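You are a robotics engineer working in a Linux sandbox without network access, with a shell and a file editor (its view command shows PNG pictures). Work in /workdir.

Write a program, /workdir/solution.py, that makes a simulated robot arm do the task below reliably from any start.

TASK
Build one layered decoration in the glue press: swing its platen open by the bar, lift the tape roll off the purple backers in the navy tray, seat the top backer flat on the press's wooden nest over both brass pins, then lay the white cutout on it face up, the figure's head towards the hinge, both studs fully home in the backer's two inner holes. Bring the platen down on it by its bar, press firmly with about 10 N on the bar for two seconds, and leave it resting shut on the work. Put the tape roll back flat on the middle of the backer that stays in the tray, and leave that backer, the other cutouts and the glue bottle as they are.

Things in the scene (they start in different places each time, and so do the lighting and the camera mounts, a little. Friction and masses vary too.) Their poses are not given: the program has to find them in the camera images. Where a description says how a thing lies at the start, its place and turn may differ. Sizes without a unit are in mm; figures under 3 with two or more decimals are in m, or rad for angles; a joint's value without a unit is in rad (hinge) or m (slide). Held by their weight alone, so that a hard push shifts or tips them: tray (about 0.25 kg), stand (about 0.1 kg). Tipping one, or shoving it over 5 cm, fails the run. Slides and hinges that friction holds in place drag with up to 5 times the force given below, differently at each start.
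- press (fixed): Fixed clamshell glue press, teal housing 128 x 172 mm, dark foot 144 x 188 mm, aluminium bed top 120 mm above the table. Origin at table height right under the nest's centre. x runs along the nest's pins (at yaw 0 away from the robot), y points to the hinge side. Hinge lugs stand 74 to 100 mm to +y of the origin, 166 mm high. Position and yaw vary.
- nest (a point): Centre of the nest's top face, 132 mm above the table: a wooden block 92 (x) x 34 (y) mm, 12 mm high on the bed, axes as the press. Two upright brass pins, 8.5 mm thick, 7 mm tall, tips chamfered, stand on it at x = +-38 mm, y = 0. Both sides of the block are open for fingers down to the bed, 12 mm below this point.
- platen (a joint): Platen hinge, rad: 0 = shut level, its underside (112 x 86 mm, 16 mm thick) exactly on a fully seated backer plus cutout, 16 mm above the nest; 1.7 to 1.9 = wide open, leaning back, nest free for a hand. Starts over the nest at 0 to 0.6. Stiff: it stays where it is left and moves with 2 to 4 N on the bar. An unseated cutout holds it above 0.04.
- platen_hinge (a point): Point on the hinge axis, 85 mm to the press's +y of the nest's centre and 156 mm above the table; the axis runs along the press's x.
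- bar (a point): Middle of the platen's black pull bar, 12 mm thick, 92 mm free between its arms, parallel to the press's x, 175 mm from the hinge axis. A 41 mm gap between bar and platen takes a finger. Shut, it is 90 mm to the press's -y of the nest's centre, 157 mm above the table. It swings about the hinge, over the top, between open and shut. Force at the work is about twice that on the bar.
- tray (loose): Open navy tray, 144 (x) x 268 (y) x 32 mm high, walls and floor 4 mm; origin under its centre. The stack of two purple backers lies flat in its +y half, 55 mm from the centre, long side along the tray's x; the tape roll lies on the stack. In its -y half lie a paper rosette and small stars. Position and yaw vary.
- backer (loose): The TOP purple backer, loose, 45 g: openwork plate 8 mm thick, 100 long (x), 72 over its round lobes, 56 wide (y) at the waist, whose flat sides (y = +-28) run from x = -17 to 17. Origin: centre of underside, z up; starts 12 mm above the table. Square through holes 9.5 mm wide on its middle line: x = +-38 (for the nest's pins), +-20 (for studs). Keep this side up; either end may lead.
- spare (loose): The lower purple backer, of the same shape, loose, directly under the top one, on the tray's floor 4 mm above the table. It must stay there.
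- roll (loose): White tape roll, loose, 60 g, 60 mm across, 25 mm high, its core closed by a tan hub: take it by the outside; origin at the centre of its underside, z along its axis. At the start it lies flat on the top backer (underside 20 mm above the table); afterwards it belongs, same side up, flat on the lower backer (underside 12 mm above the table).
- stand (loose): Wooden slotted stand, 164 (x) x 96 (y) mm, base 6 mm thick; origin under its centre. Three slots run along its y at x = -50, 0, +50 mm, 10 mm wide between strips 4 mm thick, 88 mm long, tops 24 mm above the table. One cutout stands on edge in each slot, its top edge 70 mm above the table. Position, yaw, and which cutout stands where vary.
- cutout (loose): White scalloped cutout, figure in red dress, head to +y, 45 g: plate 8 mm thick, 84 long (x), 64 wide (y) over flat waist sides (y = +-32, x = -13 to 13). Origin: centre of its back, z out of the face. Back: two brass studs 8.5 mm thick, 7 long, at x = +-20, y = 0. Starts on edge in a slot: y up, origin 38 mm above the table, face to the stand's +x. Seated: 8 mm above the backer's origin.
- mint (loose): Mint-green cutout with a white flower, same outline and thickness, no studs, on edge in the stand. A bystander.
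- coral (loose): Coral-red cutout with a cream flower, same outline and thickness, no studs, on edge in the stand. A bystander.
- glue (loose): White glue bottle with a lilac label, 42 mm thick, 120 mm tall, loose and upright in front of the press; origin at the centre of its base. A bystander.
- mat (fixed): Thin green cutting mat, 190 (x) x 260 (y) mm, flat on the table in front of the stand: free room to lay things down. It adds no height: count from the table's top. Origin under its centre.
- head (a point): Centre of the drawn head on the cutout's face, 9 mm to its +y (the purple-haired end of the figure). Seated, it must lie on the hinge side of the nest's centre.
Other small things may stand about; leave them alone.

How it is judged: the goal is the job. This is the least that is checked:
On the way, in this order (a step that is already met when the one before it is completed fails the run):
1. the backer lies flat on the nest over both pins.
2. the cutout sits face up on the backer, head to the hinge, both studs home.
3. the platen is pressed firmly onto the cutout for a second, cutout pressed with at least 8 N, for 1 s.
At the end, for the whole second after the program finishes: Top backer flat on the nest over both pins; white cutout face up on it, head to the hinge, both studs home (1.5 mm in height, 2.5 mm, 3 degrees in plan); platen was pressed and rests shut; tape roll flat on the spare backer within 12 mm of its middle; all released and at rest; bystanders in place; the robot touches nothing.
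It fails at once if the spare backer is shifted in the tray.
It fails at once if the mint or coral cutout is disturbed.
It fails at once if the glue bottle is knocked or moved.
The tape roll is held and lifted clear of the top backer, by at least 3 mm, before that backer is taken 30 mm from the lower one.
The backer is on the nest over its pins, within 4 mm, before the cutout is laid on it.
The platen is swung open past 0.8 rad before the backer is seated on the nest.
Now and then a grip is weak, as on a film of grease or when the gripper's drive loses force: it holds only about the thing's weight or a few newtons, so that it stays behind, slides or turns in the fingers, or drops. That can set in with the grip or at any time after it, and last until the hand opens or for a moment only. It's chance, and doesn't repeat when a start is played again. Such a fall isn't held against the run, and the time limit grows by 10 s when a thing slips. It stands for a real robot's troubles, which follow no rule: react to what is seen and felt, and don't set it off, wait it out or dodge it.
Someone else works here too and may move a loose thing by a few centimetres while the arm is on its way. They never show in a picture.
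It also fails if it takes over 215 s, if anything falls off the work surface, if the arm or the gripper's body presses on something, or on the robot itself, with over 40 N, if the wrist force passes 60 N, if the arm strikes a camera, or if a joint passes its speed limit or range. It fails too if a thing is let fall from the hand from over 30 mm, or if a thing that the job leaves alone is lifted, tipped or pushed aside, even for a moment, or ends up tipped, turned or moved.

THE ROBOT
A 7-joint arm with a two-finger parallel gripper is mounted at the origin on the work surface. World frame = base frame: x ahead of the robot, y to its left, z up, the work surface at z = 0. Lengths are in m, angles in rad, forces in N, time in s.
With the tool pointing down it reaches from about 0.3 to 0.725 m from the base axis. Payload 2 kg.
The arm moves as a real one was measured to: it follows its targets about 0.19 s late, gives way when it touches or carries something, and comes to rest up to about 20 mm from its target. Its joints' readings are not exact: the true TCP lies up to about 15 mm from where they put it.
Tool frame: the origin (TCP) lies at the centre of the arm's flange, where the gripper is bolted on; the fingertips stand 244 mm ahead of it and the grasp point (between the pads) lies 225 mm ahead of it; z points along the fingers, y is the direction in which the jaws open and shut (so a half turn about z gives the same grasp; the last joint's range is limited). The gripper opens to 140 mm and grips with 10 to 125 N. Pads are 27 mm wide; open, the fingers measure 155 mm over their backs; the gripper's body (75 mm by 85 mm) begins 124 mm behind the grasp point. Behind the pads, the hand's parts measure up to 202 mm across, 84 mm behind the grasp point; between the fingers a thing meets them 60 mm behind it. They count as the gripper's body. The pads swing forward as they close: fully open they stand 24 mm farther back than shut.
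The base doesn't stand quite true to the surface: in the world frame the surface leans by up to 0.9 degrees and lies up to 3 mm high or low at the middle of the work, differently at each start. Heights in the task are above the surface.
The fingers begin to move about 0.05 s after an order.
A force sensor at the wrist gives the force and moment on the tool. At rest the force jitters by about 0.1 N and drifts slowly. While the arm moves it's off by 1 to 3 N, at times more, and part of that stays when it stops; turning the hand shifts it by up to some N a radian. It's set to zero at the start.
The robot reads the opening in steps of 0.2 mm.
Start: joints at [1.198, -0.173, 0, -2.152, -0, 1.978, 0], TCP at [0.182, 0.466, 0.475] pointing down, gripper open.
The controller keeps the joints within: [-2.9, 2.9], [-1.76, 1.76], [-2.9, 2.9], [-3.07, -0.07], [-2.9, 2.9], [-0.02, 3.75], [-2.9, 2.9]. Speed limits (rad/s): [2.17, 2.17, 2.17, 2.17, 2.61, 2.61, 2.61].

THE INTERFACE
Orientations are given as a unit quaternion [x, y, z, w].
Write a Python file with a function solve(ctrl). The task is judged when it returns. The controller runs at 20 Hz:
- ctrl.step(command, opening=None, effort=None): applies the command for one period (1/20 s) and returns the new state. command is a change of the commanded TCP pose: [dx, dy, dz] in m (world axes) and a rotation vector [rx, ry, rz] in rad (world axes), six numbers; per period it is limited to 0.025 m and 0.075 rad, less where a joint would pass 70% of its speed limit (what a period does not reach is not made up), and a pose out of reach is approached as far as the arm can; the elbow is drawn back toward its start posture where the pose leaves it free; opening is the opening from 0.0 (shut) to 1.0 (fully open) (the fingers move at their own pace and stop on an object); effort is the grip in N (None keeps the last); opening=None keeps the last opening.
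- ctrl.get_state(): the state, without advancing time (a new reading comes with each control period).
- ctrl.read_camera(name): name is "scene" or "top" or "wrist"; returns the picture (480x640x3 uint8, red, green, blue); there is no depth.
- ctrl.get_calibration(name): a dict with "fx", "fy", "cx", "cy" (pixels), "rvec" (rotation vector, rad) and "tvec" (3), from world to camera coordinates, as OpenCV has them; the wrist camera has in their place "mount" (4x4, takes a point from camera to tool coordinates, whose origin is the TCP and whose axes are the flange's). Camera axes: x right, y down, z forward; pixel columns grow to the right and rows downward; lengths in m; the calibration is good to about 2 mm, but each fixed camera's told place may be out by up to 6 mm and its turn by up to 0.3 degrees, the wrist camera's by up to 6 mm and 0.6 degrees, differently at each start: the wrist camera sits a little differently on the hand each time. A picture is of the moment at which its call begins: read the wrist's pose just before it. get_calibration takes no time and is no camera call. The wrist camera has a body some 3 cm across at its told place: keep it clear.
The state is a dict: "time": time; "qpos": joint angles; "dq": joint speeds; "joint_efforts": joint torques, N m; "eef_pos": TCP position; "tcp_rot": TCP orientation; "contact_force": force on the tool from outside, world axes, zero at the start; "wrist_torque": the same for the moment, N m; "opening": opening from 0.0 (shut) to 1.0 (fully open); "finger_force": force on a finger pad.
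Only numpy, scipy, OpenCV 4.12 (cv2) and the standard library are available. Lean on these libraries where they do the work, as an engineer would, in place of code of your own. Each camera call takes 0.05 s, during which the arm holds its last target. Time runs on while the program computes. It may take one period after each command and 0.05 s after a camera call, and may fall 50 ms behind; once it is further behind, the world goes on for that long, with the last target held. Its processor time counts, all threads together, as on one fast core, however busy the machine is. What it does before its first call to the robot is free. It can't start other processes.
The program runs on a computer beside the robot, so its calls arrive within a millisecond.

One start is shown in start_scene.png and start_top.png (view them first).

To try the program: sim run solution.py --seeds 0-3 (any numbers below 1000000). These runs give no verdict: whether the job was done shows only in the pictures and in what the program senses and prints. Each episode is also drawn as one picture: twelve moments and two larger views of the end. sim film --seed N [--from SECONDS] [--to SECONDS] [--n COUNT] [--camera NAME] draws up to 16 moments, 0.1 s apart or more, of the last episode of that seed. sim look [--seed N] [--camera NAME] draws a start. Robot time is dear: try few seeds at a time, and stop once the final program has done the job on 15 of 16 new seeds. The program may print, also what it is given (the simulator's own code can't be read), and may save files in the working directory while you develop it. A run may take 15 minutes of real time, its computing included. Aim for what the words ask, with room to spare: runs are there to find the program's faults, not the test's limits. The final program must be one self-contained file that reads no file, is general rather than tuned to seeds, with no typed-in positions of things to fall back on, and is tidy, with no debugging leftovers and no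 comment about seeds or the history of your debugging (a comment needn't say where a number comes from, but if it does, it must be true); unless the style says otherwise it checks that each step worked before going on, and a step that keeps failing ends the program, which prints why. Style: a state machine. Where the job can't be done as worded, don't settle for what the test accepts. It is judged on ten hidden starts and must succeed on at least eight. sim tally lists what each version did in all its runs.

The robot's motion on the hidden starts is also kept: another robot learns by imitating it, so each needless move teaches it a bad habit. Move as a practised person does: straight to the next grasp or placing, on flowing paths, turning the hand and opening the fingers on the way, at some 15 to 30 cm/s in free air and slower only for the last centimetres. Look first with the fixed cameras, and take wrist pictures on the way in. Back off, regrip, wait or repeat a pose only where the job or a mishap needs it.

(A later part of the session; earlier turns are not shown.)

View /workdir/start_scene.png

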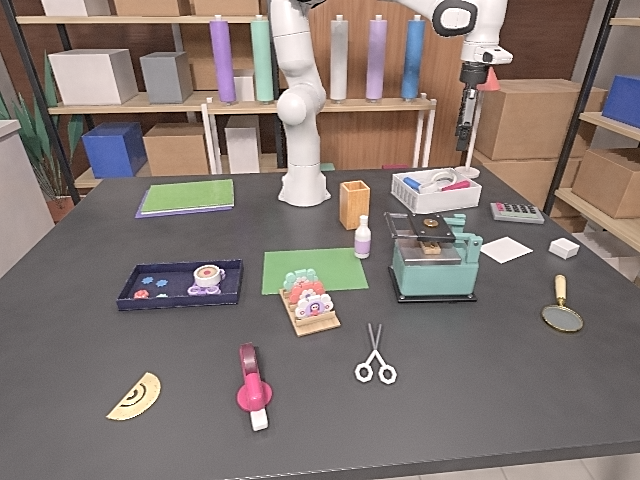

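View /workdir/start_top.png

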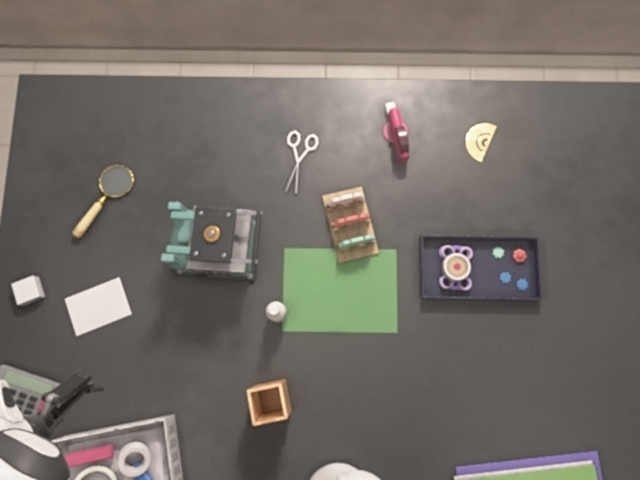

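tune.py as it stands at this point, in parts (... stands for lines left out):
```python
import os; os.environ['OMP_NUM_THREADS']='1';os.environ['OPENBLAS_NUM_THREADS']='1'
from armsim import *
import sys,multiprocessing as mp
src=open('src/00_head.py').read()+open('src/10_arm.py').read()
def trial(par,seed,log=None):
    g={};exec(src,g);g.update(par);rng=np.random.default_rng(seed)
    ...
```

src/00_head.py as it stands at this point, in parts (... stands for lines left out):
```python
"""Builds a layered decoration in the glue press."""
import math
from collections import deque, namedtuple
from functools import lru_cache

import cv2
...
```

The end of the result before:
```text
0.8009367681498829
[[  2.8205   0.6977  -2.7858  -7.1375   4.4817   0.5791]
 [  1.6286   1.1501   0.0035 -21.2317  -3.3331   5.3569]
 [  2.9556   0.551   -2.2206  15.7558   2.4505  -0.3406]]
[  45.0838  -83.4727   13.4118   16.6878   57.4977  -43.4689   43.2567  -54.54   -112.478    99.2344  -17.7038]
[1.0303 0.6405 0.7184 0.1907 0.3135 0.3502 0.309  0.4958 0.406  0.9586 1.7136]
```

```bash
cd /workdir; python3 - <<'E'
s=open('src/10_arm.py').read()
s=s.replace("""    Poses are those of the hand: the tool frame, moved REACH along the fingers.
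""","""    Poses are those of the hand (the tool frame, moved REACH along the fingers) in the table's frame.
""")
s=s.replace("""        self.opening, self.effort = STROKE, 20.0
""","""        self.opening, self.effort = STROKE, 20.0
        self.mounting = np.eye(4)           # from the frame of the arm's readings to the table's
""")
s=s.replace("""        self.force_zero = np.zeros(3)
""","""        self.push = np.zeros(3)             # force to exert with the fingers
        self.force_zero = np.zeros(3)
""")
s=s.replace("self.flange = pose(state","self.flange = self.mounting @ pose(state").replace('self.raw_force = np.asarray(state["contact_force"])','self.raw_force = self.mounting[:3, :3] @ state["contact_force"]')
s=s.replace("""        return self.raw_force - self.force_zero
""","""        return (self.recent_forces[-1] + self.recent_forces[-2]) / 2 - self.force_zero
""").replace("deque([self.raw_force], maxlen=5)","deque([self.raw_force] * 5, maxlen=5)")
s=s.replace("""    def reference(self, time):""","""    def reframe(self, change):
        \"\"\"Take a better estimate of the table's frame, without moving.\"\"\"
        self.mounting, self.command, self.base = change @ self.mounting, change @ self.command, change @ self.base
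        both = np.kron(np.eye(2), change[:3, :3])
        self.strokes = [(start, duration, lambda u, curve=curve: both @ curve(u))
                        for start, duration, curve in self.strokes]
        self.goal = self.reference(self.end_time)
        self.read()

    def reference(self, time):""")
s=s.replace("""        jacobian, mass = arm_model(q)
""","""        jacobian, mass = arm_model(q)
        to_table = np.kron(np.eye(2), self.mounting[:3, :3])
        jacobian = to_table @ jacobian
""")
s=s.replace("""        torque = damper @ speed + mass @ acceleration + 0.95 * FRICTION * self.slip + self.trim
""","""        wrench = np.r_[self.push, np.cross(self.hand[:3, 3] - self.flange[:3, 3], self.push)]
        torque = damper @ speed + mass @ acceleration + 0.95 * FRICTION * self.slip + self.trim + wrench @ jacobian
""").replace("self.ctrl.step(step,","self.ctrl.step(step @ to_table,")
s=s.replace("UP = np.array([0.0, 0.0, 1.0])\n","X, Y, Z = np.eye(3)\n")
open('src/10_arm.py','w').write(s)

s=open('src/20_vision.py').read()
s=s.replace('''def search(view''','''def edge_score(view, points, outward, width):
    """How much the colour changes across edges, for any number of trial poses."""
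    pixels = view.project(points)
    inside, outside = (sample(view.image, view.project(points + side * width * outward)).astype(np.float32)
                       for side in (-1, 1))
    return np.mean(np.minimum(np.abs(inside - outside) @ np.ones(3), 120) * view.shows(pixels), axis=-1)


def search(view''')
s=s.replace('''    places = best(grid(centre, reach, 0.006), yaws[len(yaws) // 2:][:1], patches[:1], keep=120)[0]
    places, yaw, _ = best(places, yaws)
''','''    places = best(grid(centre, reach, 0.006), yaws[len(yaws) // 2:][:1], patches[:1], keep=500)[0]
    places = best(places, yaws[len(yaws) // 8::3], keep=40)[0]
    places, yaw, _ = best(places, yaws)
''')
s=s.replace('''        if colour not in self.colours:
            hsv''','''        if colour == "light" and colour not in self.colours:
            grey = self.image.min(axis=2).astype(np.float32)
            self.colours[colour] = np.clip((grey - cv2.blur(grey, (41, 41))) / 25 - 0.6, -1, 1) * self.free
        if colour not in self.colours:
            hsv''')
open('src/20_vision.py','w').write(s)

s=open('src/30_models.py').read()
s=s.replace("X, Y, Z = np.eye(3)\n","")
s=s.replace('''GLUE_PATCHES = [("white", 1, np.vstack([ring(5, 118, 4), ring(12, 85, 6)])), ("white", -1, ring(42, 85))]''','''GLUE_PATCHES = [("light", 1, np.vstack([ring(5, 118, 4), ring(13, 85, 8)])), ("light", -1, ring(36, 85))]''')
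a=s.index("PLATEN_TOP =");b=s.index("PRESS_PATCHES")
s=s[:a]+'''BED_NEAR = line((-68, -63, -12), (-68, 56, -12), -X, 22)
PLATEN_TOP = join(line((57, -124, 8), (57, -46, 8), X, 8), line((4, -43, 8), (44, -43, 8), Y, 6),
                  arc((43, -54.5, 9.5), 4, 0, 300, 6), arc((43, -112.5, 9.5), 4, 0, 300, 6),
                  arc((0, -84, 13.4), 16.7, -82, 82, 12), mirror=MIRROR_X)
DISC_PATCHES = [("brass", 1, ring(11.5, 13.4, 10, (0, -84))), ("brass", -0.5, ring(24, 8, 10, (0, -84)))]
'''+s[b:]
s=s.replace('''# ---------------------------------------------------------------- the hand's shape''','''def shut_press_edges(press, angle, view):
    platen = platen_frame(press, angle)
    return [BED_NEAR.placed(press), LUG_TOPS.placed(press), PLATEN_TOP.placed(platen), bar_edges(platen, view)]


def fit_shut_press(view, press, angles, reach, yaw_reach, width, sigma):
    """Find the press, its platen still over the nest, near a rough pose. Returns pose, angle and support."""
    steps = np.linspace(-reach, reach, 7)
    shifts = box_corners(steps, steps, (0,))[:, None].astype(np.float32)

    def scores(*groups):
        points, outward = (np.vstack([group[k] for group in groups]).astype(np.float32) for k in (0, 2))
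        return edge_score(view, points + shifts, outward, width)

    trials = []
    for yaw in np.linspace(-yaw_reach, yaw_reach, 2 * round(yaw_reach / 0.04) + 1):
        turned = press @ flat_pose(0, 0, 0, yaw)
        body = scores(BED_NEAR.placed(turned), LUG_TOPS.placed(turned))
        for angle in angles:
            total = body + scores(*shut_press_edges(turned, angle, view)[2:])
            trials.append((total.max(), angle, pose(shifts[np.argmax(total), 0]) @ turned))
    _, angle, press = max(trials, key=lambda trial: trial[0])

    def placed(values):
        return press @ pose(values[:3], turn(values[3:6]))

    fit = fit_edges([view], lambda values, _: shut_press_edges(placed(values), values[6], view),
                    np.r_[np.zeros(6), angle], np.r_[sigma, 0.1], radii=(4, 3, 2, 2))
    return placed(fit.values), max(fit.values[6], 0.0), fit.support


# ---------------------------------------------------------------- the hand's shape''')
open('src/30_models.py','w').write(s)
E
cat > src/40_scene.py <<'E'
# ---------------------------------------------------------------- what is where

class Mishap(Exception):
    """A step did not work."""


Thing = namedtuple("Thing", "patches edges width body")
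THINGS = {      # width: between the pads; body: points that span it
    "roll": Thing(ROLL_PATCHES, roll_edges, 0.060, np.vstack([ring(31, 0, 10), ring(31, 25, 10)])),
    "backer": Thing(BACKER_PATCHES, backer_edges, 0.056, spots((-51, 0, 51), (-37, 0, 37), (0, 8))),
    "cutout": Thing(CUTOUT_PATCHES, cutout_edges, 0.064, spots((-43, 0, 43), (-33, 0, 33), (-7, 8))),
}
YAWS = np.linspace(-0.6, 0.6, 13)
ALL_YAWS = np.linspace(-math.pi, math.pi, 36, endpoint=False)
WORK_CENTRE, WORK_REACH = np.array([0.51, 0, 0]), 0.45        # a square that holds all the arm can reach ahead
ON_TABLE = [0.006, 0.006, 1e-4, 1e-4, 1e-4, 0.1]              # uncertainties of a pose: place, then turn
RESTING = [0.005, 0.005, 0.004, 0.008, 0.008, 0.08]
TUMBLED = [0.01, 0.01, 0.015, 0.2, 0.2, 0.15]
KNOWN = [0.003, 0.003, 0.003, 0.006, 0.006, 0.015]


def levelled(frame, height=None):
    return flat_pose(frame[0, 3], frame[1, 3], frame[2, 3] if height is None else height, yaw_of(frame))


def distance(first, second):
    return np.linalg.norm(first[:3, 3] - second[:3, 3])


class Scene:
    """Keeps the poses of things up to date from the cameras."""

    def __init__(self, ctrl, arm):
        self.ctrl, self.arm = ctrl, arm
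        self.calibration = {name: ctrl.get_calibration(name) for name in ("top", "wrist")}
        self.at = {}
        self.angle = 0.0                # of the platen
        self.slot = 0.0                 # the white cutout's, along the stand
        self.held, self.in_hand = None, np.eye(4)
        self.pad_views, self.camera_error = [], None
        self.aligned = False

    def top_view(self):
        calibration = self.calibration["top"]
        camera = np.linalg.inv(pose(calibration["tvec"], turn(calibration["rvec"])))
        return View(self.ctrl.read_camera("top"), calibration, camera)

    def wrist_view(self):
        """Take a wrist picture. The first few also serve to find the camera's place on the hand."""
        self.arm.read()
        hand, gap, calibration = self.arm.hand, self.arm.gap, self.calibration["wrist"]
        image = self.ctrl.read_camera("wrist")
        mount = pose((0, 0, -REACH)) @ calibration["mount"]
        if len(self.pad_views) < 7 and gap > 0.065 and not self.held:
            self.pad_views.append(View(image, calibration, mount, np.eye(4), gap))
            self.camera_error = fit_camera_error(self.pad_views, self.camera_error).values
        error = pose(self.camera_error[:3], turn(self.camera_error[3:]))
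        view = View(image, calibration, hand @ np.linalg.inv(error) @ mount, hand, gap)
        view.hide(apply(hand, hull) for hull in hand_hulls(gap))
        return view

    def hide_held(self, view):
        if self.held:
            view.hide([apply(view.hand @ self.in_hand, THINGS[self.held].body)])

    # ------------------------------------------------ the fixed camera

    def survey(self):
        self.wrist_view()
        view, at = self.top_view(), self.at

        def find(name, patches, centre, reach, yaws=YAWS, least=0.45):
            frame, score = search(view, patches, centre, reach, yaws)
            if score < least:
                raise Mishap(f"the {name} is not to be seen")
            return frame

        at["stand"] = fit_pose(view, stand_edges, find("stand", STAND_PATCHES, WORK_CENTRE, WORK_REACH), ON_TABLE,
                               radii=(3, 2))[0]
        crests = np.array([apply(at["stand"], spots((x + 3,), (-9, -3, 3, 9), (70,))) for x in SLOTS])
        colours = sample(view.image, view.project(crests)).mean(axis=1)
        self.slot = SLOTS[np.argmin(np.abs(colours[:, 0] - colours[:, 1]))] * MM      # neither reddish nor greenish
        at["mat"] = fit_pose(view, mat_edges, find("mat", MAT_PATCHES, at["stand"][:3, 3], 0.28), ON_TABLE,
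                             radii=(4, 2, 2))[0]
        at["roll"] = find("roll", ROLL_PATCHES, WORK_CENTRE + 0.020 * Z, WORK_REACH, YAWS[6:7])
        at["backer"] = find("backer", BACKER_PATCHES[1:], at["roll"][:3, 3] - 0.008 * Z, 0.018, least=0.3)
        at["spare"] = levelled(at["backer"], 0.004)
        press = find("press", PRESS_PATCHES, WORK_CENTRE + NEST_HEIGHT * Z, WORK_REACH)
        at["press"], self.angle, _ = fit_shut_press(view, press, np.linspace(0, 0.63, 10), 0.012, 0.16, 0.003, ON_TABLE)
        view.hide([apply(at["press"], spots((-75, 75), (-95, 110), (-132, 40)))])
        at["glue"] = find("glue bottle", GLUE_PATCHES, apply(at["press"], (-0.17, -0.06, -NEST_HEIGHT)), 0.14, YAWS[6:7])

    def glance(self):
        """See whether someone has moved what lies clear of the arm."""
        view = self.top_view()
        for name, patches, yaws in (("stand", STAND_PATCHES, YAWS[4:9]), ("roll", ROLL_PATCHES, YAWS[6:7])):
            old = self.at[name]
            new, score = search(view, patches, old[:3, 3], 0.06, yaw_of(old) + yaws)
            if score > 0.65 and distance(old, new) > 0.015:
                self.at[name] = new

    # ------------------------------------------------ the wrist camera

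    def align(self, view):
        """Make the arm's frame agree with the table's, by the mat."""
        mat = self.at["mat"]
        seen = search(view, MAT_PATCHES, mat[:3, 3], 0.05, yaw_of(mat) + np.array([0.0]))[0]
        seen, support = fit_pose(view, mat_edges, seen, [0.02, 0.02, 0.012, 0.02, 0.02, 0.05], radii=(14, 8, 4, 2, 2))
        note("align", support, twist_between(mat, seen))
        if support > 0.4:
            change = mat @ np.linalg.inv(seen)
            self.arm.reframe(change)
            view.camera, view.hand, self.aligned = change @ view.camera, change @ view.hand, True
        return self.aligned

    def see_platen(self, spread=0.12):
        """Look at the press while the platen is low."""
        view = self.wrist_view()
        if not self.aligned and not self.align(view):
            return False
        angles = np.unique(np.maximum(self.angle + np.arange(-spread, spread + 0.01, 0.03), 0))
        press, angle, support = fit_shut_press(view, levelled(self.at["press"]), angles, 0.009, 0.0, 0.002, RESTING)
        note("platen", support, press, angle, view=view, edges=shut_press_edges(press, angle, view))
        if support > 0.5:
            self.at["press"], self.angle = press, angle
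        return support > 0.5

    def see_nest(self, view):
        """Look at the open press."""
        self.hide_held(view)
        view.hide(apply(self.at[name], THINGS[name].body) for name in ("backer", "cutout")
                  if name in self.at and name != self.held)
        press, support = fit_pose(view, open_press_edges, levelled(self.at["press"]), KNOWN, radii=(8, 5, 2.5, 2))
        note("nest", support, press, view=view, edges=open_press_edges(press, view))
        if support > 0.55:
            self.at["press"] = press
        return support > 0.55

    def see_held(self, view):
        """Measure how the held thing sits in the fingers."""
        edges = THINGS[self.held].edges
        frame, support = fit_pose(view, edges, view.hand @ self.in_hand, [0.003, 0.002, 0.002, 0.01, 0.015, 0.04])
        if support < 0.6:
            frame, support = max((fit_pose(view, edges, view.hand @ self.in_hand @ pose((shift, 0, 0), turn((0, pitch, 0))),
                                           TUMBLED) for shift in (-0.005, 0, 0.005) for pitch in (-0.4, -0.15, 0.15, 0.4)),
                                 key=lambda fit: fit[1])
        note("held", support, np.linalg.inv(view.hand @ pose(rotation=DOWN)) @ frame, view=view, edges=edges(frame, view))
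        if support > 0.5:
            self.in_hand = np.linalg.inv(view.hand) @ frame
        return support > 0.5

    def spot(self, view, thing, frame, sigma=RESTING, yaws=YAWS[3:10]):
        """A thing's pose, looked for within some centimetres of where it is thought to be; or None."""
        yaw = yaw_of(frame)
        tilt = turn((0, 0, -yaw)) @ frame[:3, :3]
        found, score = search(view, thing.patches, frame[:3, 3], 0.06, yaw + yaws, tilt)
        found, support = fit_pose(view, thing.edges, found, sigma, radii=(5, 3, 2, 2))
        note("spot", support, found, score, view=view, edges=thing.edges(found, view))
        return found if support > 0.55 and score > 0.15 else None

    def see(self, name, view=None):
        """Look at the roll, the backer or the spare, lying where it was left."""
        view = view or self.wrist_view()
        self.hide_held(view)
        thing, frame = THINGS.get(name, THINGS["backer"]), self.at[name]
        askew = frame[2, 2] < math.cos(0.06)
        found = self.spot(view, thing, frame if askew else levelled(frame), TUMBLED if askew else RESTING,
                          YAWS[6:7] if name == "roll" else YAWS[3:10])
        if found is not None:
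            self.at[name] = found
        return found is not None

    def see_standing_cutout(self):
        view = self.wrist_view()
        stand = self.spot(view, Thing(STAND_PATCHES, stand_edges, 0, None), levelled(self.at["stand"]))
        if stand is None:
            return False
        self.at["stand"] = stand
        frame, support = fit_pose(view, standing_cutout_edges, stand @ pose((self.slot - 0.004, 0, 0.038), IN_SLOT),
                                  [0.004, 0.001, 0.001, 0.03, 0.01, 0.015], radii=(7, 4, 2, 2))
        note("standing", support, np.linalg.inv(stand) @ frame @ pose(rotation=IN_SLOT.T), view=view, edges=standing_cutout_edges(frame, view))
        self.at["cutout"] = frame
        return support > 0.5

    def see_lying_cutout(self):
        """It rests on its studs: tipped to its foot or to its head, or balanced."""
        view, thing = self.wrist_view(), THINGS["cutout"]
        old = self.at["cutout"]
        rough, score = search(view, thing.patches, old[:3, 3], 0.06, yaw_of(old) + YAWS)
        face = apply(rough, 0.008 * Z)
        fits = [fit_pose(view, cutout_edges, pose(face, rough[:3, :3] @ turn((tilt, 0, 0))) @ pose(-0.008 * Z),
                         [0.005, 0.005, 0.003, 0.025, 0.01, 0.08], radii=(4, 2.5, 1.5))
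                for tilt in (STUD_TILT, -STUD_TILT, 0.0)]
        frame, support = max(fits, key=lambda fit: fit[1])
        note("lying", support, frame, score, [round(fit[1], 2) for fit in fits], view=view, edges=cutout_edges(frame, view))
        if support > 0.55:
            self.at["cutout"] = frame
        return support > 0.55

    def see_seated(self, name, height):
        """Whether the backer or the cutout lies flat in its place, this far above the nest."""
        view, edges = self.wrist_view(), THINGS[name].edges
        frame, support = fit_pose(view, edges, self.at[name], [0.003, 0.003, 0.004, 0.05, 0.05, 0.04])
        self.at[name] = frame
        self.see_nest(view)
        offset = np.linalg.inv(self.at["press"] @ pose(height * Z)) @ frame
        note("seated", support, offset)
        return (support > 0.5 and np.hypot(*offset[:2, 3]) < 0.0025 and abs(offset[2, 3]) < 0.003
                and offset[2, 2] > math.cos(0.09))

    def look_for(self, name, view, centre, reach):
        """Search for a dropped thing, on the table and on the press."""
        thing = THINGS[name]
        yaws = {"roll": YAWS[6:7], "backer": ALL_YAWS[9:27], "cutout": ALL_YAWS}[name]
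        frame, score = max((search(view, thing.patches, np.r_[centre[:2], height], reach, yaws)
                            for height in (0.006, NEST_HEIGHT)), key=lambda found: found[1])
        if view.hand is not None:
            frame, score = fit_pose(view, thing.edges, frame, TUMBLED, radii=(8, 6, 4, 3, 2, 2))
        note("look_for", score, frame, view=view, edges=thing.edges(frame, view))
        if name == "backer" and distance(frame, self.at["spare"]) < 0.005 and view.shows(view.project(frame[None, :3, 3])):
            view.hide([apply(frame, thing.body)])
            return self.look_for(name, view, centre, reach)
        if score > 0.5:
            self.at[name] = frame
        return score > 0.5

    # ------------------------------------------------ room to move

    def clearance(self, hands, gap, without=(), carrying=None):
        """Least distance between the hand, at each of these poses, and the things around."""
        at, press = self.at, self.at["press"]
        boxes = {"press": (press, (0, 14, -58), (72, 94, 74)), "lugs": (press, (0, 87, 17), (66, 13, 17)),
                 "platen": (platen_frame(press, self.angle), (0, -90, 3), (58, 92, 14)),
                 "stand": (at["stand"], (0, 0, 6), (82, 48, 12)), "cutouts": (at["stand"], (0, 0, 35), (58, 46, 35)),
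                 "tray": (at["spare"], (0, -55, 12), (72, 134, 16)), "glue": (at["glue"], (0, 0, 60), (24, 24, 60))}
        for name, thing in THINGS.items():
            if name in at and name != self.held:
                boxes[name] = (at[name], thing.body.mean(axis=0) / MM, np.ptp(thing.body, axis=0) / 2 / MM)
        if carrying is None and self.held:
            carrying = apply(self.in_hand, THINGS[self.held].body)
        balls = hand_balls(gap)
        if carrying is not None:
            balls = np.vstack([balls, np.c_[carrying, np.zeros(len(carrying))]])
        centres = balls[:, :3] @ hands[..., :3, :3].swapaxes(-1, -2) + hands[..., None, :3, 3]
        least = np.inf
        for name, (frame, middle, half) in boxes.items():
            if name not in without:
                beyond = np.abs((centres - apply(frame, np.multiply(middle, MM))) @ frame[:3, :3]) - np.multiply(half, MM)
                least = np.minimum(least, (np.linalg.norm(np.maximum(beyond, 0), axis=-1) - balls[:, 3]).min(axis=-1))
        return least


E
cat > src/50_task.py <<'E'
# ---------------------------------------------------------------- the job

OPEN_ANGLE = 1.8
PRESS_FORCE, PRESS_TIME = 10.0, 2.0
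LEAN = 0.5                          # of the hand, when it lays the cutout down
ENDS_WIDTH = 0.083
ENDS_GRASP = pose((0, tip_ahead(ENDS_WIDTH) - 0.005, 0.008), IN_SLOT.T @ DOWN)      # the hand, in the cutout's frame
NUDGES = [(0, 0), (0, 0), (0.0015, 0), (-0.0015, 0), (0, 0.0015), (0, -0.0015)]
MOST_FAILURES = 4


def grasp_from_above(frame, tips, width):
    """The hand's pose with its fingertips this far above a thing's underside."""
    return frame @ pose((0, 0, tips + tip_ahead(width)), DOWN)


def backed_off(hand, length):
    return hand @ pose((0, 0, -length))


def stroke_time(length, angle=0.0):
    return max(0.4 + length / 0.27, 0.3 + 1.4 * angle)


def lay_down_pose(spot, tilt):
    """The hand that holds the cutout by its ends, tilted this much on its foot, so that it will come to lie at spot."""
    radius, corner = math.hypot(0.032, 0.004), math.atan2(0.004, 0.032)
    foot = -radius * math.cos(STUD_TILT + corner)
    middle = apply(spot, (0, foot + radius * math.cos(tilt + corner), radius * math.sin(tilt + corner)))
    return pose(middle, spot[:3, :3] @ turn((math.pi / 2 - LEAN, 0, 0))) @ pose(-0.004 * Z) @ ENDS_GRASP


class Job:
    """The state machine. Each state does one step, checks it and returns the next state."""

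    def __init__(self, ctrl):
        self.arm = Arm(ctrl)
        self.scene = Scene(ctrl, self.arm)
        self.at = self.scene.at
        self.home = self.arm.hand
        self.grip_width = None          # of what the fingers should be holding
        self.taken_at = self.arm.hand
        self.hinge_drag = 0.0
        self.pressed = False

    def run(self):
        after_mishap = {self.take_roll: self.find_roll, self.park_roll: self.find_roll, self.return_roll: self.find_roll,
                        self.take_backer: self.find_backer, self.seat_backer: self.find_backer,
                        self.draw_cutout: self.find_cutout, self.lay_cutout: self.find_cutout,
                        self.take_cutout: self.find_cutout, self.seat_cutout: self.find_cutout}
        state, failures = self.survey, Counter()
        while state:
            note("STATE", state.__name__)
            try:
                state = state()
            except Mishap as mishap:
                name = state.__name__.replace("_", " ")
                failures[name] += 1
                self.stop()
                if failures[name] >= MOST_FAILURES:
                    print(f"Giving up: '{name}' keeps failing: {mishap}.")
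                    return
                print(f"'{name}' failed at {self.arm.time:.1f} s: {mishap}.")
                if not self.scene.held:
                    state = after_mishap.get(state, state)
        print(f"Done in {self.arm.time:.1f} s.")

    # ------------------------------------------------ moving

    def tick(self):
        arm = self.arm
        arm.tick()
        if self.grip_width and abs(arm.gap - self.grip_width) > 0.006:
            self.let_go()
            raise Mishap("it slipped from the fingers")
        if np.linalg.norm(arm.raw_force) > 18 + 1.2 * np.linalg.norm(arm.push):
            raise Mishap("the hand met something")

    def wait_until(self, time, stop=lambda: False):
        """Keep moving until then. Returns whether stop() came true first."""
        while self.arm.time < time - 1e-6:
            self.tick()
            if stop():
                return True
        return False

    def stop(self):
        """Come to rest after a mishap, and take the strain off whatever is touched."""
        arm = self.arm
        arm.restart(arm.hand)
        arm.push, arm.yielding = np.zeros(3), False
        if not self.scene.held:
            self.grip_width, arm.opening = None, max(arm.opening, arm.gap + 0.02, 0.04)
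        for _ in range(6):
            arm.tick()

    def travel(self, target):
        """Head for target on the quickest arch that clears everything. Returns the time of arrival."""
        arm, start = self.arm, self.arm.goal
        twist = twist_between(start, target)
        across, angle = twist * (1, 1, 0, 1, 1, 1), np.linalg.norm(twist[3:])
        length = np.linalg.norm(across[:3])
        crossing = stroke_time(length, angle)
        plans = []
        for extra in (0, 0.03, 0.07, 0.12, 0.18):
            rise, fall = max(twist[2], 0) + extra, max(-twist[2], 0) + extra
            for delay, lag in product((0, 0.2, 0.4, 0.65, 0.95), (0, 0.3, 0.6, 1.0)):
                for leisure in (1, 0):
                    rising = max(stroke_time(rise), leisure * (crossing + delay) * rise / (rise + fall + 1e-9))
                    falling = max(stroke_time(fall), leisure * (crossing + lag) * fall / (rise + fall + 1e-9))
                    total = max(delay + crossing + lag, rising * (rise > 0), falling * (fall > 0))
                    plans.append((total + 4 * extra - 0.01 * leisure, total, rise, rising, delay, fall, falling))
        times = np.arange(0.06, max(plan[1] for plan in plans), 0.12)
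        under_way = np.array([twist_between(start, arm.reference(arm.time + time))[:3] for time in times])
        gap = max(arm.gap, arm.opening)
        turns = np.array([moved(start, across * share) for share in np.linspace(0, 1, 41)])
        for _, total, rise, rising, delay, fall, falling in sorted(plans):
            share = ease((times - delay) / crossing)
            hands = turns[np.round(share * 40).astype(int)]
            hands[:, :3, 3] = start[:3, 3] + under_way + np.outer(share, across[:3])
            hands[:, 2, 3] += rise * ease(times / rising) - fall * ease((times - total + falling) / falling)
            sideways = np.minimum(share, 1 - share) * (length + 0.1 * angle)
            needed = np.minimum(0.025, 2 * (sideways - 0.002))
            if np.all(self.scene.clearance(hands, gap) > needed, where=needed > 0):
                break
        note("travel", np.round([total, rise, rising, delay, crossing, fall, falling], 2))
        arm.shift(rise * Z, rising)
        arm.stroke(moved(arm.goal, across), crossing, arm.time + delay)
        arm.shift(-fall * Z, falling, arm.time + total - falling)
        return arm.time + total

    def correct(self, target):
        """Bend the path towards a better target. Returns when that is done, and the size of the change."""
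        twist = twist_between(self.arm.goal, target)
        size = np.linalg.norm(twist[:3]) + 0.05 * np.linalg.norm(twist[3:])
        return self.arm.stroke(target, 0.3 + 2.2 * math.sqrt(size)), size

    def approach(self, look, aim, hover, near):
        """Come in to just short of aim(), looking on the way. Returns when to go on."""
        arrival = self.travel(backed_off(aim(), hover))
        self.wait_until(arrival - 0.45)
        if not look():
            self.wait_until(arrival)
            if not look():
                raise Mishap("the target is not where it should be")
        settled, _ = self.correct(backed_off(aim(), hover))
        arrival = self.arm.stroke(backed_off(aim(), near), 0.55 + (hover - near) / 0.2, max(arrival, settled) - 0.4)
        self.wait_until(arrival - 0.25)
        for _ in range(3):
            seen = look()
            settled, size = self.correct(backed_off(aim(), near))
            if seen and size < 0.005:
                return self.arm.time
            self.wait_until(settled)
        raise Mishap("the target cannot be made out from close by")

    def set_down(self, target, duration, firm=3.0, start=None, curve=None):
        """Lower the hand until what it holds is borne. Returns how far above target that was."""
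        arm = self.arm
        arm.zero_force()
        trim = arm.trim.copy()

        def height():
            return arm.hand[2, 3] - target[2, 3]

        def borne():
            return arm.force[2] > (3.0 if height() < 0.0025 else firm)

        end = arm.stroke(target, duration, start, curve)
        if not self.wait_until(arm.shift(-0.012 * Z, 1.1, end - 0.35) + 0.3, borne):
            raise Mishap("nothing was felt underneath")
        arm.restart(arm.hand)
        arm.trim = trim
        note("down", round(height() * 1000, 1), arm.force.round(1))
        return height()

    # ------------------------------------------------ gripping

    def grasp(self, look, aim, width, effort, hover=0.08, near=0.03):
        arm = self.arm
        self.approach(look, aim, hover, near)
        arm.zero_force()
        end = arm.stroke(aim(), 0.55 + near / 0.15)

        def touching():
            return arm.force[2] > 4.5

        if not self.wait_until(end - 0.2, touching) and look():
            settled, size = self.correct(aim())
            if size > 0.006:
                raise Mishap("it has been moved")
            end = settled if size > 0.0007 else end
        if self.wait_until(end, touching) or touching():
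            if distance(arm.hand, aim()) > 0.003:
                raise Mishap("the fingers met something on the way in")
            arm.restart(backed_off(arm.hand, 0.0005))
        arm.zero_force()
        arm.effort, arm.yielding = effort, True
        while arm.opening > width - 0.006:
            arm.opening -= 0.0045
            self.tick()
        arm.opening = 0.0
        self.wait_until(arm.time + 0.2)
        arm.yielding = False
        note("grip", round(arm.gap * 1000, 1), arm.state["finger_force"], arm.force.round(1), (twist_between(aim(), arm.hand) * 1000).round(1))
        if abs(arm.gap - width) > 0.004:
            arm.opening = width + 0.025
            raise Mishap(f"the fingers closed to {arm.gap / MM:.0f} mm")
        self.grip_width, self.taken_at = arm.gap, arm.hand

    def take(self, name, look, aim, width, effort, spare_room=0.018, **heights):
        self.arm.opening = width + spare_room
        self.grasp(look, aim, width, effort, **heights)
        self.scene.held = name
        self.scene.in_hand = np.linalg.inv(self.arm.hand) @ self.at[name]

    def let_go(self, room=0.018):
        scene = self.scene
        if scene.held:
            self.at[scene.held] = self.arm.hand @ scene.in_hand
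        self.arm.opening = self.grip_width + room
        scene.held = self.grip_width = None

    def release(self, rise=0.05, room=0.018):
        """Open the fingers and start to rise. Returns once the camera has a clear view of what was left."""
        arm = self.arm
        self.let_go(room)
        self.wait_until(arm.time + 0.2)
        self.wait_until(arm.shift(rise * Z, stroke_time(rise) + 0.1) - 0.3)

    # ------------------------------------------------ the platen

    def bar_grasp(self, angle):
        press = self.at["press"]
        return pose(apply(platen_frame(press, angle), BAR), press[:3, :3]) @ pose((0, 0, -0.011), DOWN)

    def hand_angle(self):
        """The platen's angle, judged by where the hand is."""
        bar = apply(np.linalg.inv(self.at["press"]), apply(self.arm.hand, (0, 0, -0.011))) - HINGE
        return math.atan2(bar[2], -bar[1]) - math.atan2(BAR[2], -BAR[1])

    def grasp_bar(self):
        scene = self.scene
        self.arm.opening = 0.07 if scene.angle < 1.0 else 0.045
        look = scene.see_platen if scene.angle < 1.0 else lambda: True
        self.grasp(look, lambda: self.bar_grasp(scene.angle), 0.012, 40.0, hover=0.08 if scene.angle < 1.0 else 0.04)

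    def swing(self, last):
        """Lead the bar along its arc, pushing as hard as the hinge drags. Returns (angle, drag) readings."""
        arm, scene, first = self.arm, self.scene, self.scene.angle
        arm.restart(arm.hand)
        arm.yielding, origin = True, self.bar_grasp(first)

        def curve(share):
            return twist_between(origin, self.bar_grasp(first + share * (last - first)))

        end = arm.stroke(moved(arm.goal, curve(1.0)), 0.9 + abs(last - first) * 1.0, curve=curve)
        push, readings = 0.0, []
        while arm.time < end + DELAY:
            ahead = platen_frame(self.at["press"], scene.angle)[:3, 2] * np.sign(last - first)
            push = np.clip(push + 3000 * PERIOD * arm.error()[:3] @ ahead, 0, 28)
            arm.push = push * ahead
            self.tick()
            scene.angle = max(self.hand_angle(), 0.0)
            readings.append((scene.angle, -arm.force @ ahead))
        return np.array(readings)

    def leave_bar(self):
        arm = self.arm
        arm.restart(arm.hand)
        for share in (0.7, 0.5, 0.3, 0.0, 0.0):
            arm.push = arm.push * share
            self.tick()
        arm.yielding = False
        self.release(0.06, room=0.03)

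    # ------------------------------------------------ choosing places on the mat

    def places(self, yaws, margin):
        mat, (half_x, half_y) = self.at["mat"], np.multiply(MAT_SIZE, MM) - margin
        points = apply(mat, box_corners(np.linspace(-half_x, half_x, 5), np.linspace(-half_y, half_y, 9), (0,)))
        return np.array([flat_pose(*point, yaw) for point in points for yaw in yaws])

    def cutout_places(self, without):
        """Places to lay the cutout, and the room at each for laying it and taking it up again."""
        places = self.places((0.0, 0.3, 0.6), 0.045)
        origin = np.eye(4)
        carried = apply(np.linalg.inv(ENDS_GRASP), THINGS["cutout"].body)
        hands = [(lay_down_pose(origin, STUD_TILT), 0.10, carried), (lay_down_pose(origin, math.pi / 2 - LEAN), 0.085, carried),
                 (grasp_from_above(pose(0.007 * Z, turn((STUD_TILT, 0, 0))), 0.002, 0.064), 0.08, carried[:0])]
        return places, np.min([self.scene.clearance(places @ hand, gap, without, body) for hand, gap, body in hands], axis=0)

    def roll_place(self):
        """The hand's pose for parking the roll, which leaves room for the cutout too."""
        hand = self.arm.hand
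        places = self.places(yaw_of(hand) + np.array([0, -0.7, 0.7]), 0.035)
        hands = places @ pose(rotation=turn((0, 0, -yaw_of(hand))) @ hand[:3, :3] @ self.scene.in_hand[:3, :3])
        hands = hands @ np.linalg.inv(self.scene.in_hand)
        room = self.scene.clearance(hands, 0.08)
        others, other_room = self.cutout_places(())
        apart = np.linalg.norm(places[:, None, :2, 3] - others[:, :2, 3], axis=2) - 0.09
        room = np.minimum(room, np.minimum(apart, other_room).max(axis=1))
        effort = np.linalg.norm(hands[:, :3, 3] - hand[:3, 3], axis=1) + 0.1 * np.linalg.norm(hands[:, :3, 0] - hand[:3, 0], axis=1)
        best = np.argmax(np.minimum(room, 0.04) - 0.05 * effort)
        note("roll place", hands[best], room[best])
        return hands[best]

    # ------------------------------------------------ states

    def survey(self):
        self.scene.survey()
        note("survey", self.at["press"], self.scene.angle, self.scene.slot, self.at["glue"])
        return self.open_platen

    def open_platen(self):
        self.grasp_bar()
        readings = self.swing(OPEN_ANGLE)
        note("opened", self.scene.angle, readings[::5, 1].round(1))
        self.leave_bar()
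        if self.scene.angle < 1.68 or not self.scene.see_nest(self.scene.wrist_view()):
            raise Mishap("the platen is not wide open")
        self.scene.glance()
        return self.take_roll

    def take_roll(self):
        scene = self.scene
        if not self.pressed and distance(self.at["roll"], self.at["spare"]) < 0.08:
            self.at["roll"] = flat_pose(*self.at["roll"][:3, 3], yaw_of(self.at["spare"]))
        self.take("roll", lambda: scene.see("roll"), lambda: grasp_from_above(self.at["roll"], 0.007, 0.06),
                  0.060, 25.0, spare_room=0.024, near=0.033)
        if self.pressed:
            return self.return_roll
        if self.at["roll"][2, 3] > 0.012:
            self.scene.follow_stack()
        return self.park_roll

    def park_roll(self):
        target = self.roll_place()
        arrival = self.travel(pose(0.03 * Z) @ target)
        self.wait_until(arrival - 0.3)
        if abs(self.set_down(target, 0.8)) > 0.012:
            raise Mishap("the roll did not come down on the mat")
        self.release()
        self.at["roll"] = levelled(self.at["roll"], 0.0)
        if not self.scene.see("roll"):
            raise Mishap("the roll does not lie where it was put")
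        return self.take_backer

    def take_backer(self):
        scene = self.scene
        self.take("backer", lambda: scene.see("backer"), lambda: grasp_from_above(self.at["backer"], 0.0027, 0.056),
                  0.056, 40.0, hover=0.07, near=0.028)
        if distance(self.at["backer"], self.at["spare"]) < 0.08 and self.at["backer"][2, 3] > 0.008:
            self.at["spare"] = levelled(self.at["backer"]) @ pose(-0.008 * Z)
        return self.seat_backer

    def seat(self, name, height):
        """Put the held thing into its place this far above the nest, by sight and then by feel."""
        scene, arm = self.scene, self.arm

        def look():
            view = scene.wrist_view()
            return scene.see_held(view) and scene.see_nest(view)

        def aim():
            return self.at["press"] @ pose(height * Z) @ np.linalg.inv(scene.in_hand)

        self.approach(look, aim, hover=0.05, near=0.015)
        for nudge in NUDGES:
            if self.set_down(pose((*nudge, 0)) @ aim(), 0.9, firm=8.0) < 0.003:
                break
            self.wait_until(arm.stroke(backed_off(aim(), 0.012), 0.45) + 0.1)
            look()
        else:
            raise Mishap(f"the {name} will not go home")
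        self.release(0.045)
        if not scene.see_seated(name, height):
            raise Mishap(f"the {name} is not seated")

    def seat_backer(self):
        self.seat("backer", 0.0)
        self.scene.glance()
        return self.draw_cutout

    def draw_cutout(self):
        self.at["cutout"] = self.at["stand"] @ pose((self.scene.slot - 0.004, 0, 0.038), IN_SLOT)
        self.take("cutout", self.scene.see_standing_cutout, lambda: self.at["cutout"] @ ENDS_GRASP,
                  ENDS_WIDTH, 20.0, spare_room=0.022, hover=0.09, near=0.045)
        return self.lay_cutout

    def lay_cutout(self):
        """Stand the cutout on its foot and let it swivel between the pads until its studs rest on the mat."""
        arm = self.arm
        places, room = self.cutout_places(())
        best = np.argmax(np.minimum(room, 0.04) - 0.04 * np.linalg.norm(places[:, :3, 3] - self.at["press"][:3, 3], axis=1))
        place, steep = places[best], math.pi / 2 - LEAN
        note("lay place", place, room[best])
        standing, lying = lay_down_pose(place, steep), lay_down_pose(place, STUD_TILT)
        arrival = self.travel(pose(0.025 * Z) @ standing)
        self.wait_until(arrival - 0.35)
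        self.wait_until(arm.stroke(standing, 0.7) - 0.3)

        def curve(share):
            return twist_between(standing, lay_down_pose(place, steep + share * (STUD_TILT - steep)))

        self.set_down(lying, 0.8, firm=7.0, curve=curve)
        self.release(0.04)
        self.at["cutout"] = place @ pose(0.007 * Z, turn((STUD_TILT, 0, 0)))
        return self.take_cutout

    def take_cutout(self):
        self.take("cutout", self.scene.see_lying_cutout, lambda: grasp_from_above(self.at["cutout"], 0.0028, 0.064),
                  0.064, 40.0, spare_room=0.014, hover=0.06, near=0.028)
        return self.seat_cutout

    def seat_cutout(self):
        self.seat("cutout", 0.008)
        return self.press

    def press(self):
        """Shut the platen, then press with PRESS_FORCE beyond what its hinge drags."""
        arm, scene = self.arm, self.scene
        self.grasp_bar()
        readings = self.swing(0.0)
        sliding = readings[(readings[:, 0] > 0.06) & (readings[:, 0] < 0.5), 1]
        if len(sliding) >= 5:
            self.hinge_drag = max(self.hinge_drag, np.median(sliding))
        wanted, down = self.hinge_drag + PRESS_FORCE, -self.at["press"][:3, 2]
        note("closed", scene.angle, readings[::4].round(2).tolist(), self.hinge_drag)
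        arm.restart(arm.hand)
        push, held_for, deadline = arm.push @ down, 0.0, arm.time + 5.0
        while held_for < PRESS_TIME:
            force = -arm.force @ down
            push = min(push + 0.2 * (wanted - force), 38.0)
            arm.push = push * down
            self.tick()
            held_for = held_for + PERIOD if force > wanted - 2.0 else 0.0
            if self.hand_angle() < -0.05 or arm.time > deadline:
                raise Mishap("the bar slides in the fingers")
        note("pressed", self.hand_angle(), arm.force.round(1), push)
        self.leave_bar()
        scene.angle = 0.0
        if not scene.see_platen() or scene.angle > 0.04:
            raise Mishap("the platen does not rest shut")
        self.pressed = True
        scene.glance()
        return self.take_roll

    def return_roll(self):
        scene = self.scene

        def aim():
            turned = yaw_of(self.at["spare"]) - yaw_of(self.taken_at) + yaw_of(self.at["roll"])
            return flat_pose(*apply(self.at["spare"], 0.008 * Z), turned) @ np.linalg.inv(scene.in_hand)

        def look():
            view = scene.wrist_view()
            return scene.see_held(view) and scene.see("spare", view)

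        arrival = self.travel(backed_off(aim(), 0.10))
        self.wait_until(arrival - 0.4)
        if not look():
            self.wait_until(arrival)
            if not look():
                raise Mishap("the spare backer is not to be seen")
        settled, _ = self.correct(backed_off(aim(), 0.10))
        self.wait_until(self.arm.stroke(backed_off(aim(), 0.025), 0.9, max(arrival, settled) - 0.4) - 0.3)
        if abs(self.set_down(aim(), 0.8)) > 0.007:
            raise Mishap("the roll did not come down on the spare backer")
        self.release(0.09)
        self.wait_until(self.arm.end_time)
        view = scene.wrist_view()
        self.at["roll"] = levelled(self.at["roll"], self.at["spare"][2, 3] + 0.008)
        if not scene.see("roll", view):
            raise Mishap("the roll does not lie where it was put")
        view.hide([apply(self.at["roll"], THINGS["roll"].body)])
        scene.see("spare", view)
        note("final", np.linalg.inv(self.at["spare"]) @ self.at["roll"])
        if np.linalg.norm(self.at["roll"][:2, 3] - self.at["spare"][:2, 3]) > 0.008:
            raise Mishap("the roll is off the middle")
        return None

    # ------------------------------------------------ states after a mishap

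    def find(self, name):
        """Look from above where the thing was lost; failing that, make way for the top camera."""
        scene = self.scene
        for attempt in range(2):
            x, y, z = self.at[name][:3, 3]
            self.arm.opening = 0.1
            self.wait_until(self.travel(pose((x, y, max(z, 0.05) + 0.1), DOWN)) + 0.1)
            if scene.look_for(name, scene.wrist_view(), self.at[name][:3, 3], 0.15):
                return
            if attempt == 0:
                self.wait_until(self.travel(self.home))
                if not scene.look_for(name, scene.top_view(), WORK_CENTRE, WORK_REACH):
                    break
        raise Mishap(f"the {name} is not to be found right side up")

    def find_roll(self):
        self.find("roll")
        return self.take_roll

    def find_backer(self):
        self.find("backer")
        return self.take_backer

    def find_cutout(self):
        self.find("cutout")
        return self.take_cutout


def solve(ctrl):
    Job(ctrl).run()
E
python3 - <<'E'
s=open('/workdir/src/10_arm.py').read()
s=s.replace("u = min(max(u, 0.0), 1.0)\n    return u - math.sin(2 * math.pi * u)","u = np.minimum(np.maximum(u, 0.0), 1.0)\n    return u - np.sin(2 * math.pi * u)")
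open('/workdir/src/10_arm.py','w').write(s)
s=open('/workdir/src/40_scene.py').read()
s=s.replace('''    # ------------------------------------------------ the wrist camera
''','''    def follow_stack(self):
        """If the roll has been found well off the backers, the tray was moved with all that is in it."""
        shift = (self.at["roll"] - self.at["backer"])[:3, 3] * (1, 1, 0)
        if np.linalg.norm(shift) > 0.015:
            for name in ("backer", "spare"):
                self.at[name] = pose(shift) @ self.at[name]

    # ------------------------------------------------ the wrist camera
''')
open('/workdir/src/40_scene.py','w').write(s)
E
sed -i 's/import deque, namedtuple/import Counter, deque, namedtuple/; s/from functools import lru_cache/from functools import lru_cache\nfrom itertools import product/' src/00_head.py
cat > note.txt <<'E'

NOTES=[]; CLOCK=[None]; LINES=[]
def note(tag,*a,view=None,edges=None):
    def f(x):
        if isinstance(x,np.ndarray) and x.shape==(4,4): return '[%.1f %.1f %.1f | %.3f %.3f %.3f]'%(*(x[:3,3]*1000),*Rotation.from_matrix(x[:3,:3]).as_euler('xyz'))
        if isinstance(x,(float,np.floating)): return '%.3f'%x
        if isinstance(x,np.ndarray): return np.array2string(x,precision=3,suppress_small=True,max_line_width=300)
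        return str(x)
    t=CLOCK[0].get_state()['time'] if CLOCK[0] else 0
    LINES.append('%6.2f %s '%(t,tag)+' '.join(map(f,a)))
    if not CLOCK[0]: print(LINES[-1])
    if view is not None:
        px=np.vstack([view.project(e.points)[e.seen] for e in edges]); NOTES.append(('%.1f %s %.2f'%(t,tag,a[0]),view.image,px[view.shows(px)]))
E
python3 - <<'E'
s=open('/workdir/rec.txt').read()
s=s.replace("; print('KEY',k)","; print('KEY',k); CLOCK[0]=ctrl").replace("pickle.dump((r.log,r.pics),open(f'data/run_{k}.pkl','wb'))","pickle.dump((r.log,r.pics),open(f'data/run_{k}.pkl','wb')); pickle.dump(NOTES,open(f'data/notes_{k}.pkl','wb')); open(f'data/log_{k}.txt','w').write('\\n'.join(LINES)+'\\n')")
s=s.replace("pose(st['eef_pos'],Rotation","a.mounting@pose(st['eef_pos'],Rotation").replace("o=opening)","o=opening,mounting=a.mounting,push=a.push)")
open('/workdir/rec.txt','w').write(s)
E
cat > build.sh <<'E'
cd /workdir; cat src/*.py note.txt rec.txt > dbg.py; cat src/*.py | grep -v '^ *note(' > solution.py
E
echo "exec(open('/workdir/note.txt').read())" >> lib.py
cat > t.py <<'E'
from lib import *
import time
class Fake:
    def __init__(s,d): s.d=d
    def get_state(s): return s.d['state']
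    def get_calibration(s,n): return s.d[n+'_cal']
    def read_camera(s,n): return s.d[n]
ims=[]
for i in range(12):
    d=load(i);j=Job(Fake(d));t=time.time();j.survey();t=time.time()-t;top=fview(d['top'],d['top_cal']);at=j.at
    G=stand_edges(at['stand'],top)+mat_edges(at['mat'],top)+roll_edges(at['roll'],top)+[join(arc((34.3,20.5,8),13,0,300,6),mirror=MIRROR_XY).placed(at['backer'])]+shut_press_edges(at['press'],j.scene.angle,top)+[arc((0,0,100),21,0,330,12).placed(at['glue']),arc((j.scene.slot*1000,0,70),6,0,330,12).placed(at['stand'])]
    j.arm.hand=grasp_from_above(levelled(at['backer'],.02),.007,.06);j.scene.held='roll';j.scene.in_hand=np.linalg.inv(j.arm.hand)@levelled(at['backer'],.02)
    t1=time.time();h=j.roll_place();t1=time.time()-t1;at['roll']=h@j.scene.in_hand;j.scene.held=None
    p,r=j.cutout_places(());b=np.argmax(np.minimum(r,.04)-.04*np.linalg.norm(p[:,:3,3]-at['press'][:3,3],axis=1));note('lay',p[b],r[b],t,t1)
    G+=[ROLL_RIM.placed(at['roll']),CUTOUT_RIM.placed(p[b])]
    ims.append(over(top,G,2,(470,200)))
sheet(ims,2)
E
python3 t.py
```

View /workdir/pics/a.png

```text
  0.00 survey [545.4 217.1 132.0 | 0.000 0.000 -0.235] 0.500 0.000 [395.6 212.9 0.0 | 0.000 0.000 0.000]
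  0.00 roll place [449.5 -93.3 7.9 | 3.142 0.000 -0.100] 0.035
  0.00 lay [425.0 23.1 0.0 | 0.000 0.000 0.600] 0.028 0.562 0.050
  0.00 survey [569.3 335.1 132.0 | -0.000 -0.000 0.221] 0.407 -0.050 [429.6 118.8 -0.0 | 0.000 0.000 0.000]
  0.00 roll place [500.6 9.8 7.9 | 3.142 0.000 0.000] 0.028
  0.00 lay [390.6 -75.1 -0.0 | 0.000 0.000 0.600] 0.033 0.502 0.039
  0.00 survey [501.1 217.1 132.0 | 0.000 -0.000 -0.204] 0.000 0.000 [349.0 156.3 0.0 | 0.000 0.000 0.000]
  0.00 roll place [392.3 48.8 7.9 | 3.142 0.000 -1.060] 0.034
  0.00 lay [402.0 -83.7 0.0 | 0.000 0.000 0.600] 0.043 0.485 0.041
  0.00 survey [553.6 277.9 132.0 | -0.000 -0.000 0.036] 0.234 0.050 [437.8 142.4 -0.0 | 0.000 0.000 0.000]
  0.00 roll place [505.9 -98.8 7.9 | 3.142 0.000 -1.000] 0.036
  0.00 lay [395.9 -25.1 0.0 | 0.000 0.000 0.300] 0.035 0.524 0.040
Traceback (most recent call last):
  File "/workdir/t.py", line 10, in <module>
    d=load(i);j=Job(Fake(d));t=time.time();j.survey();t=time.time()-t;top=fview(d['top'],d['top_cal']);at=j.at
                                           ~~~~~~~~^^
  File "/workdir/src/50_task.py", line 311, in survey
    self.scene.survey()
    ~~~~~~~~~~~~~~~~~^^
  File "/workdir/src/40_scene.py", line 91, in survey
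    at["glue"] = find("glue bottle", GLUE_PATCHES, apply(at["press"], (-0.17, -0.06, -NEST_HEIGHT)), 0.14, YAWS[6:7])
                 ~~~~^^^^^^^^^^^^^^^^^^^^^^^^^^^^^^^^^^^^^^^^^^^^^^^^^^^^^^^^^^^^^^^^^^^^^^^^^^^^^^^^^^^^^^^^^^^^^^^^
  File "/workdir/src/40_scene.py", line 75, in find
    raise Mishap(f"the {name} is not to be seen")
lib.Mishap: the glue bottle is not to be seen
```

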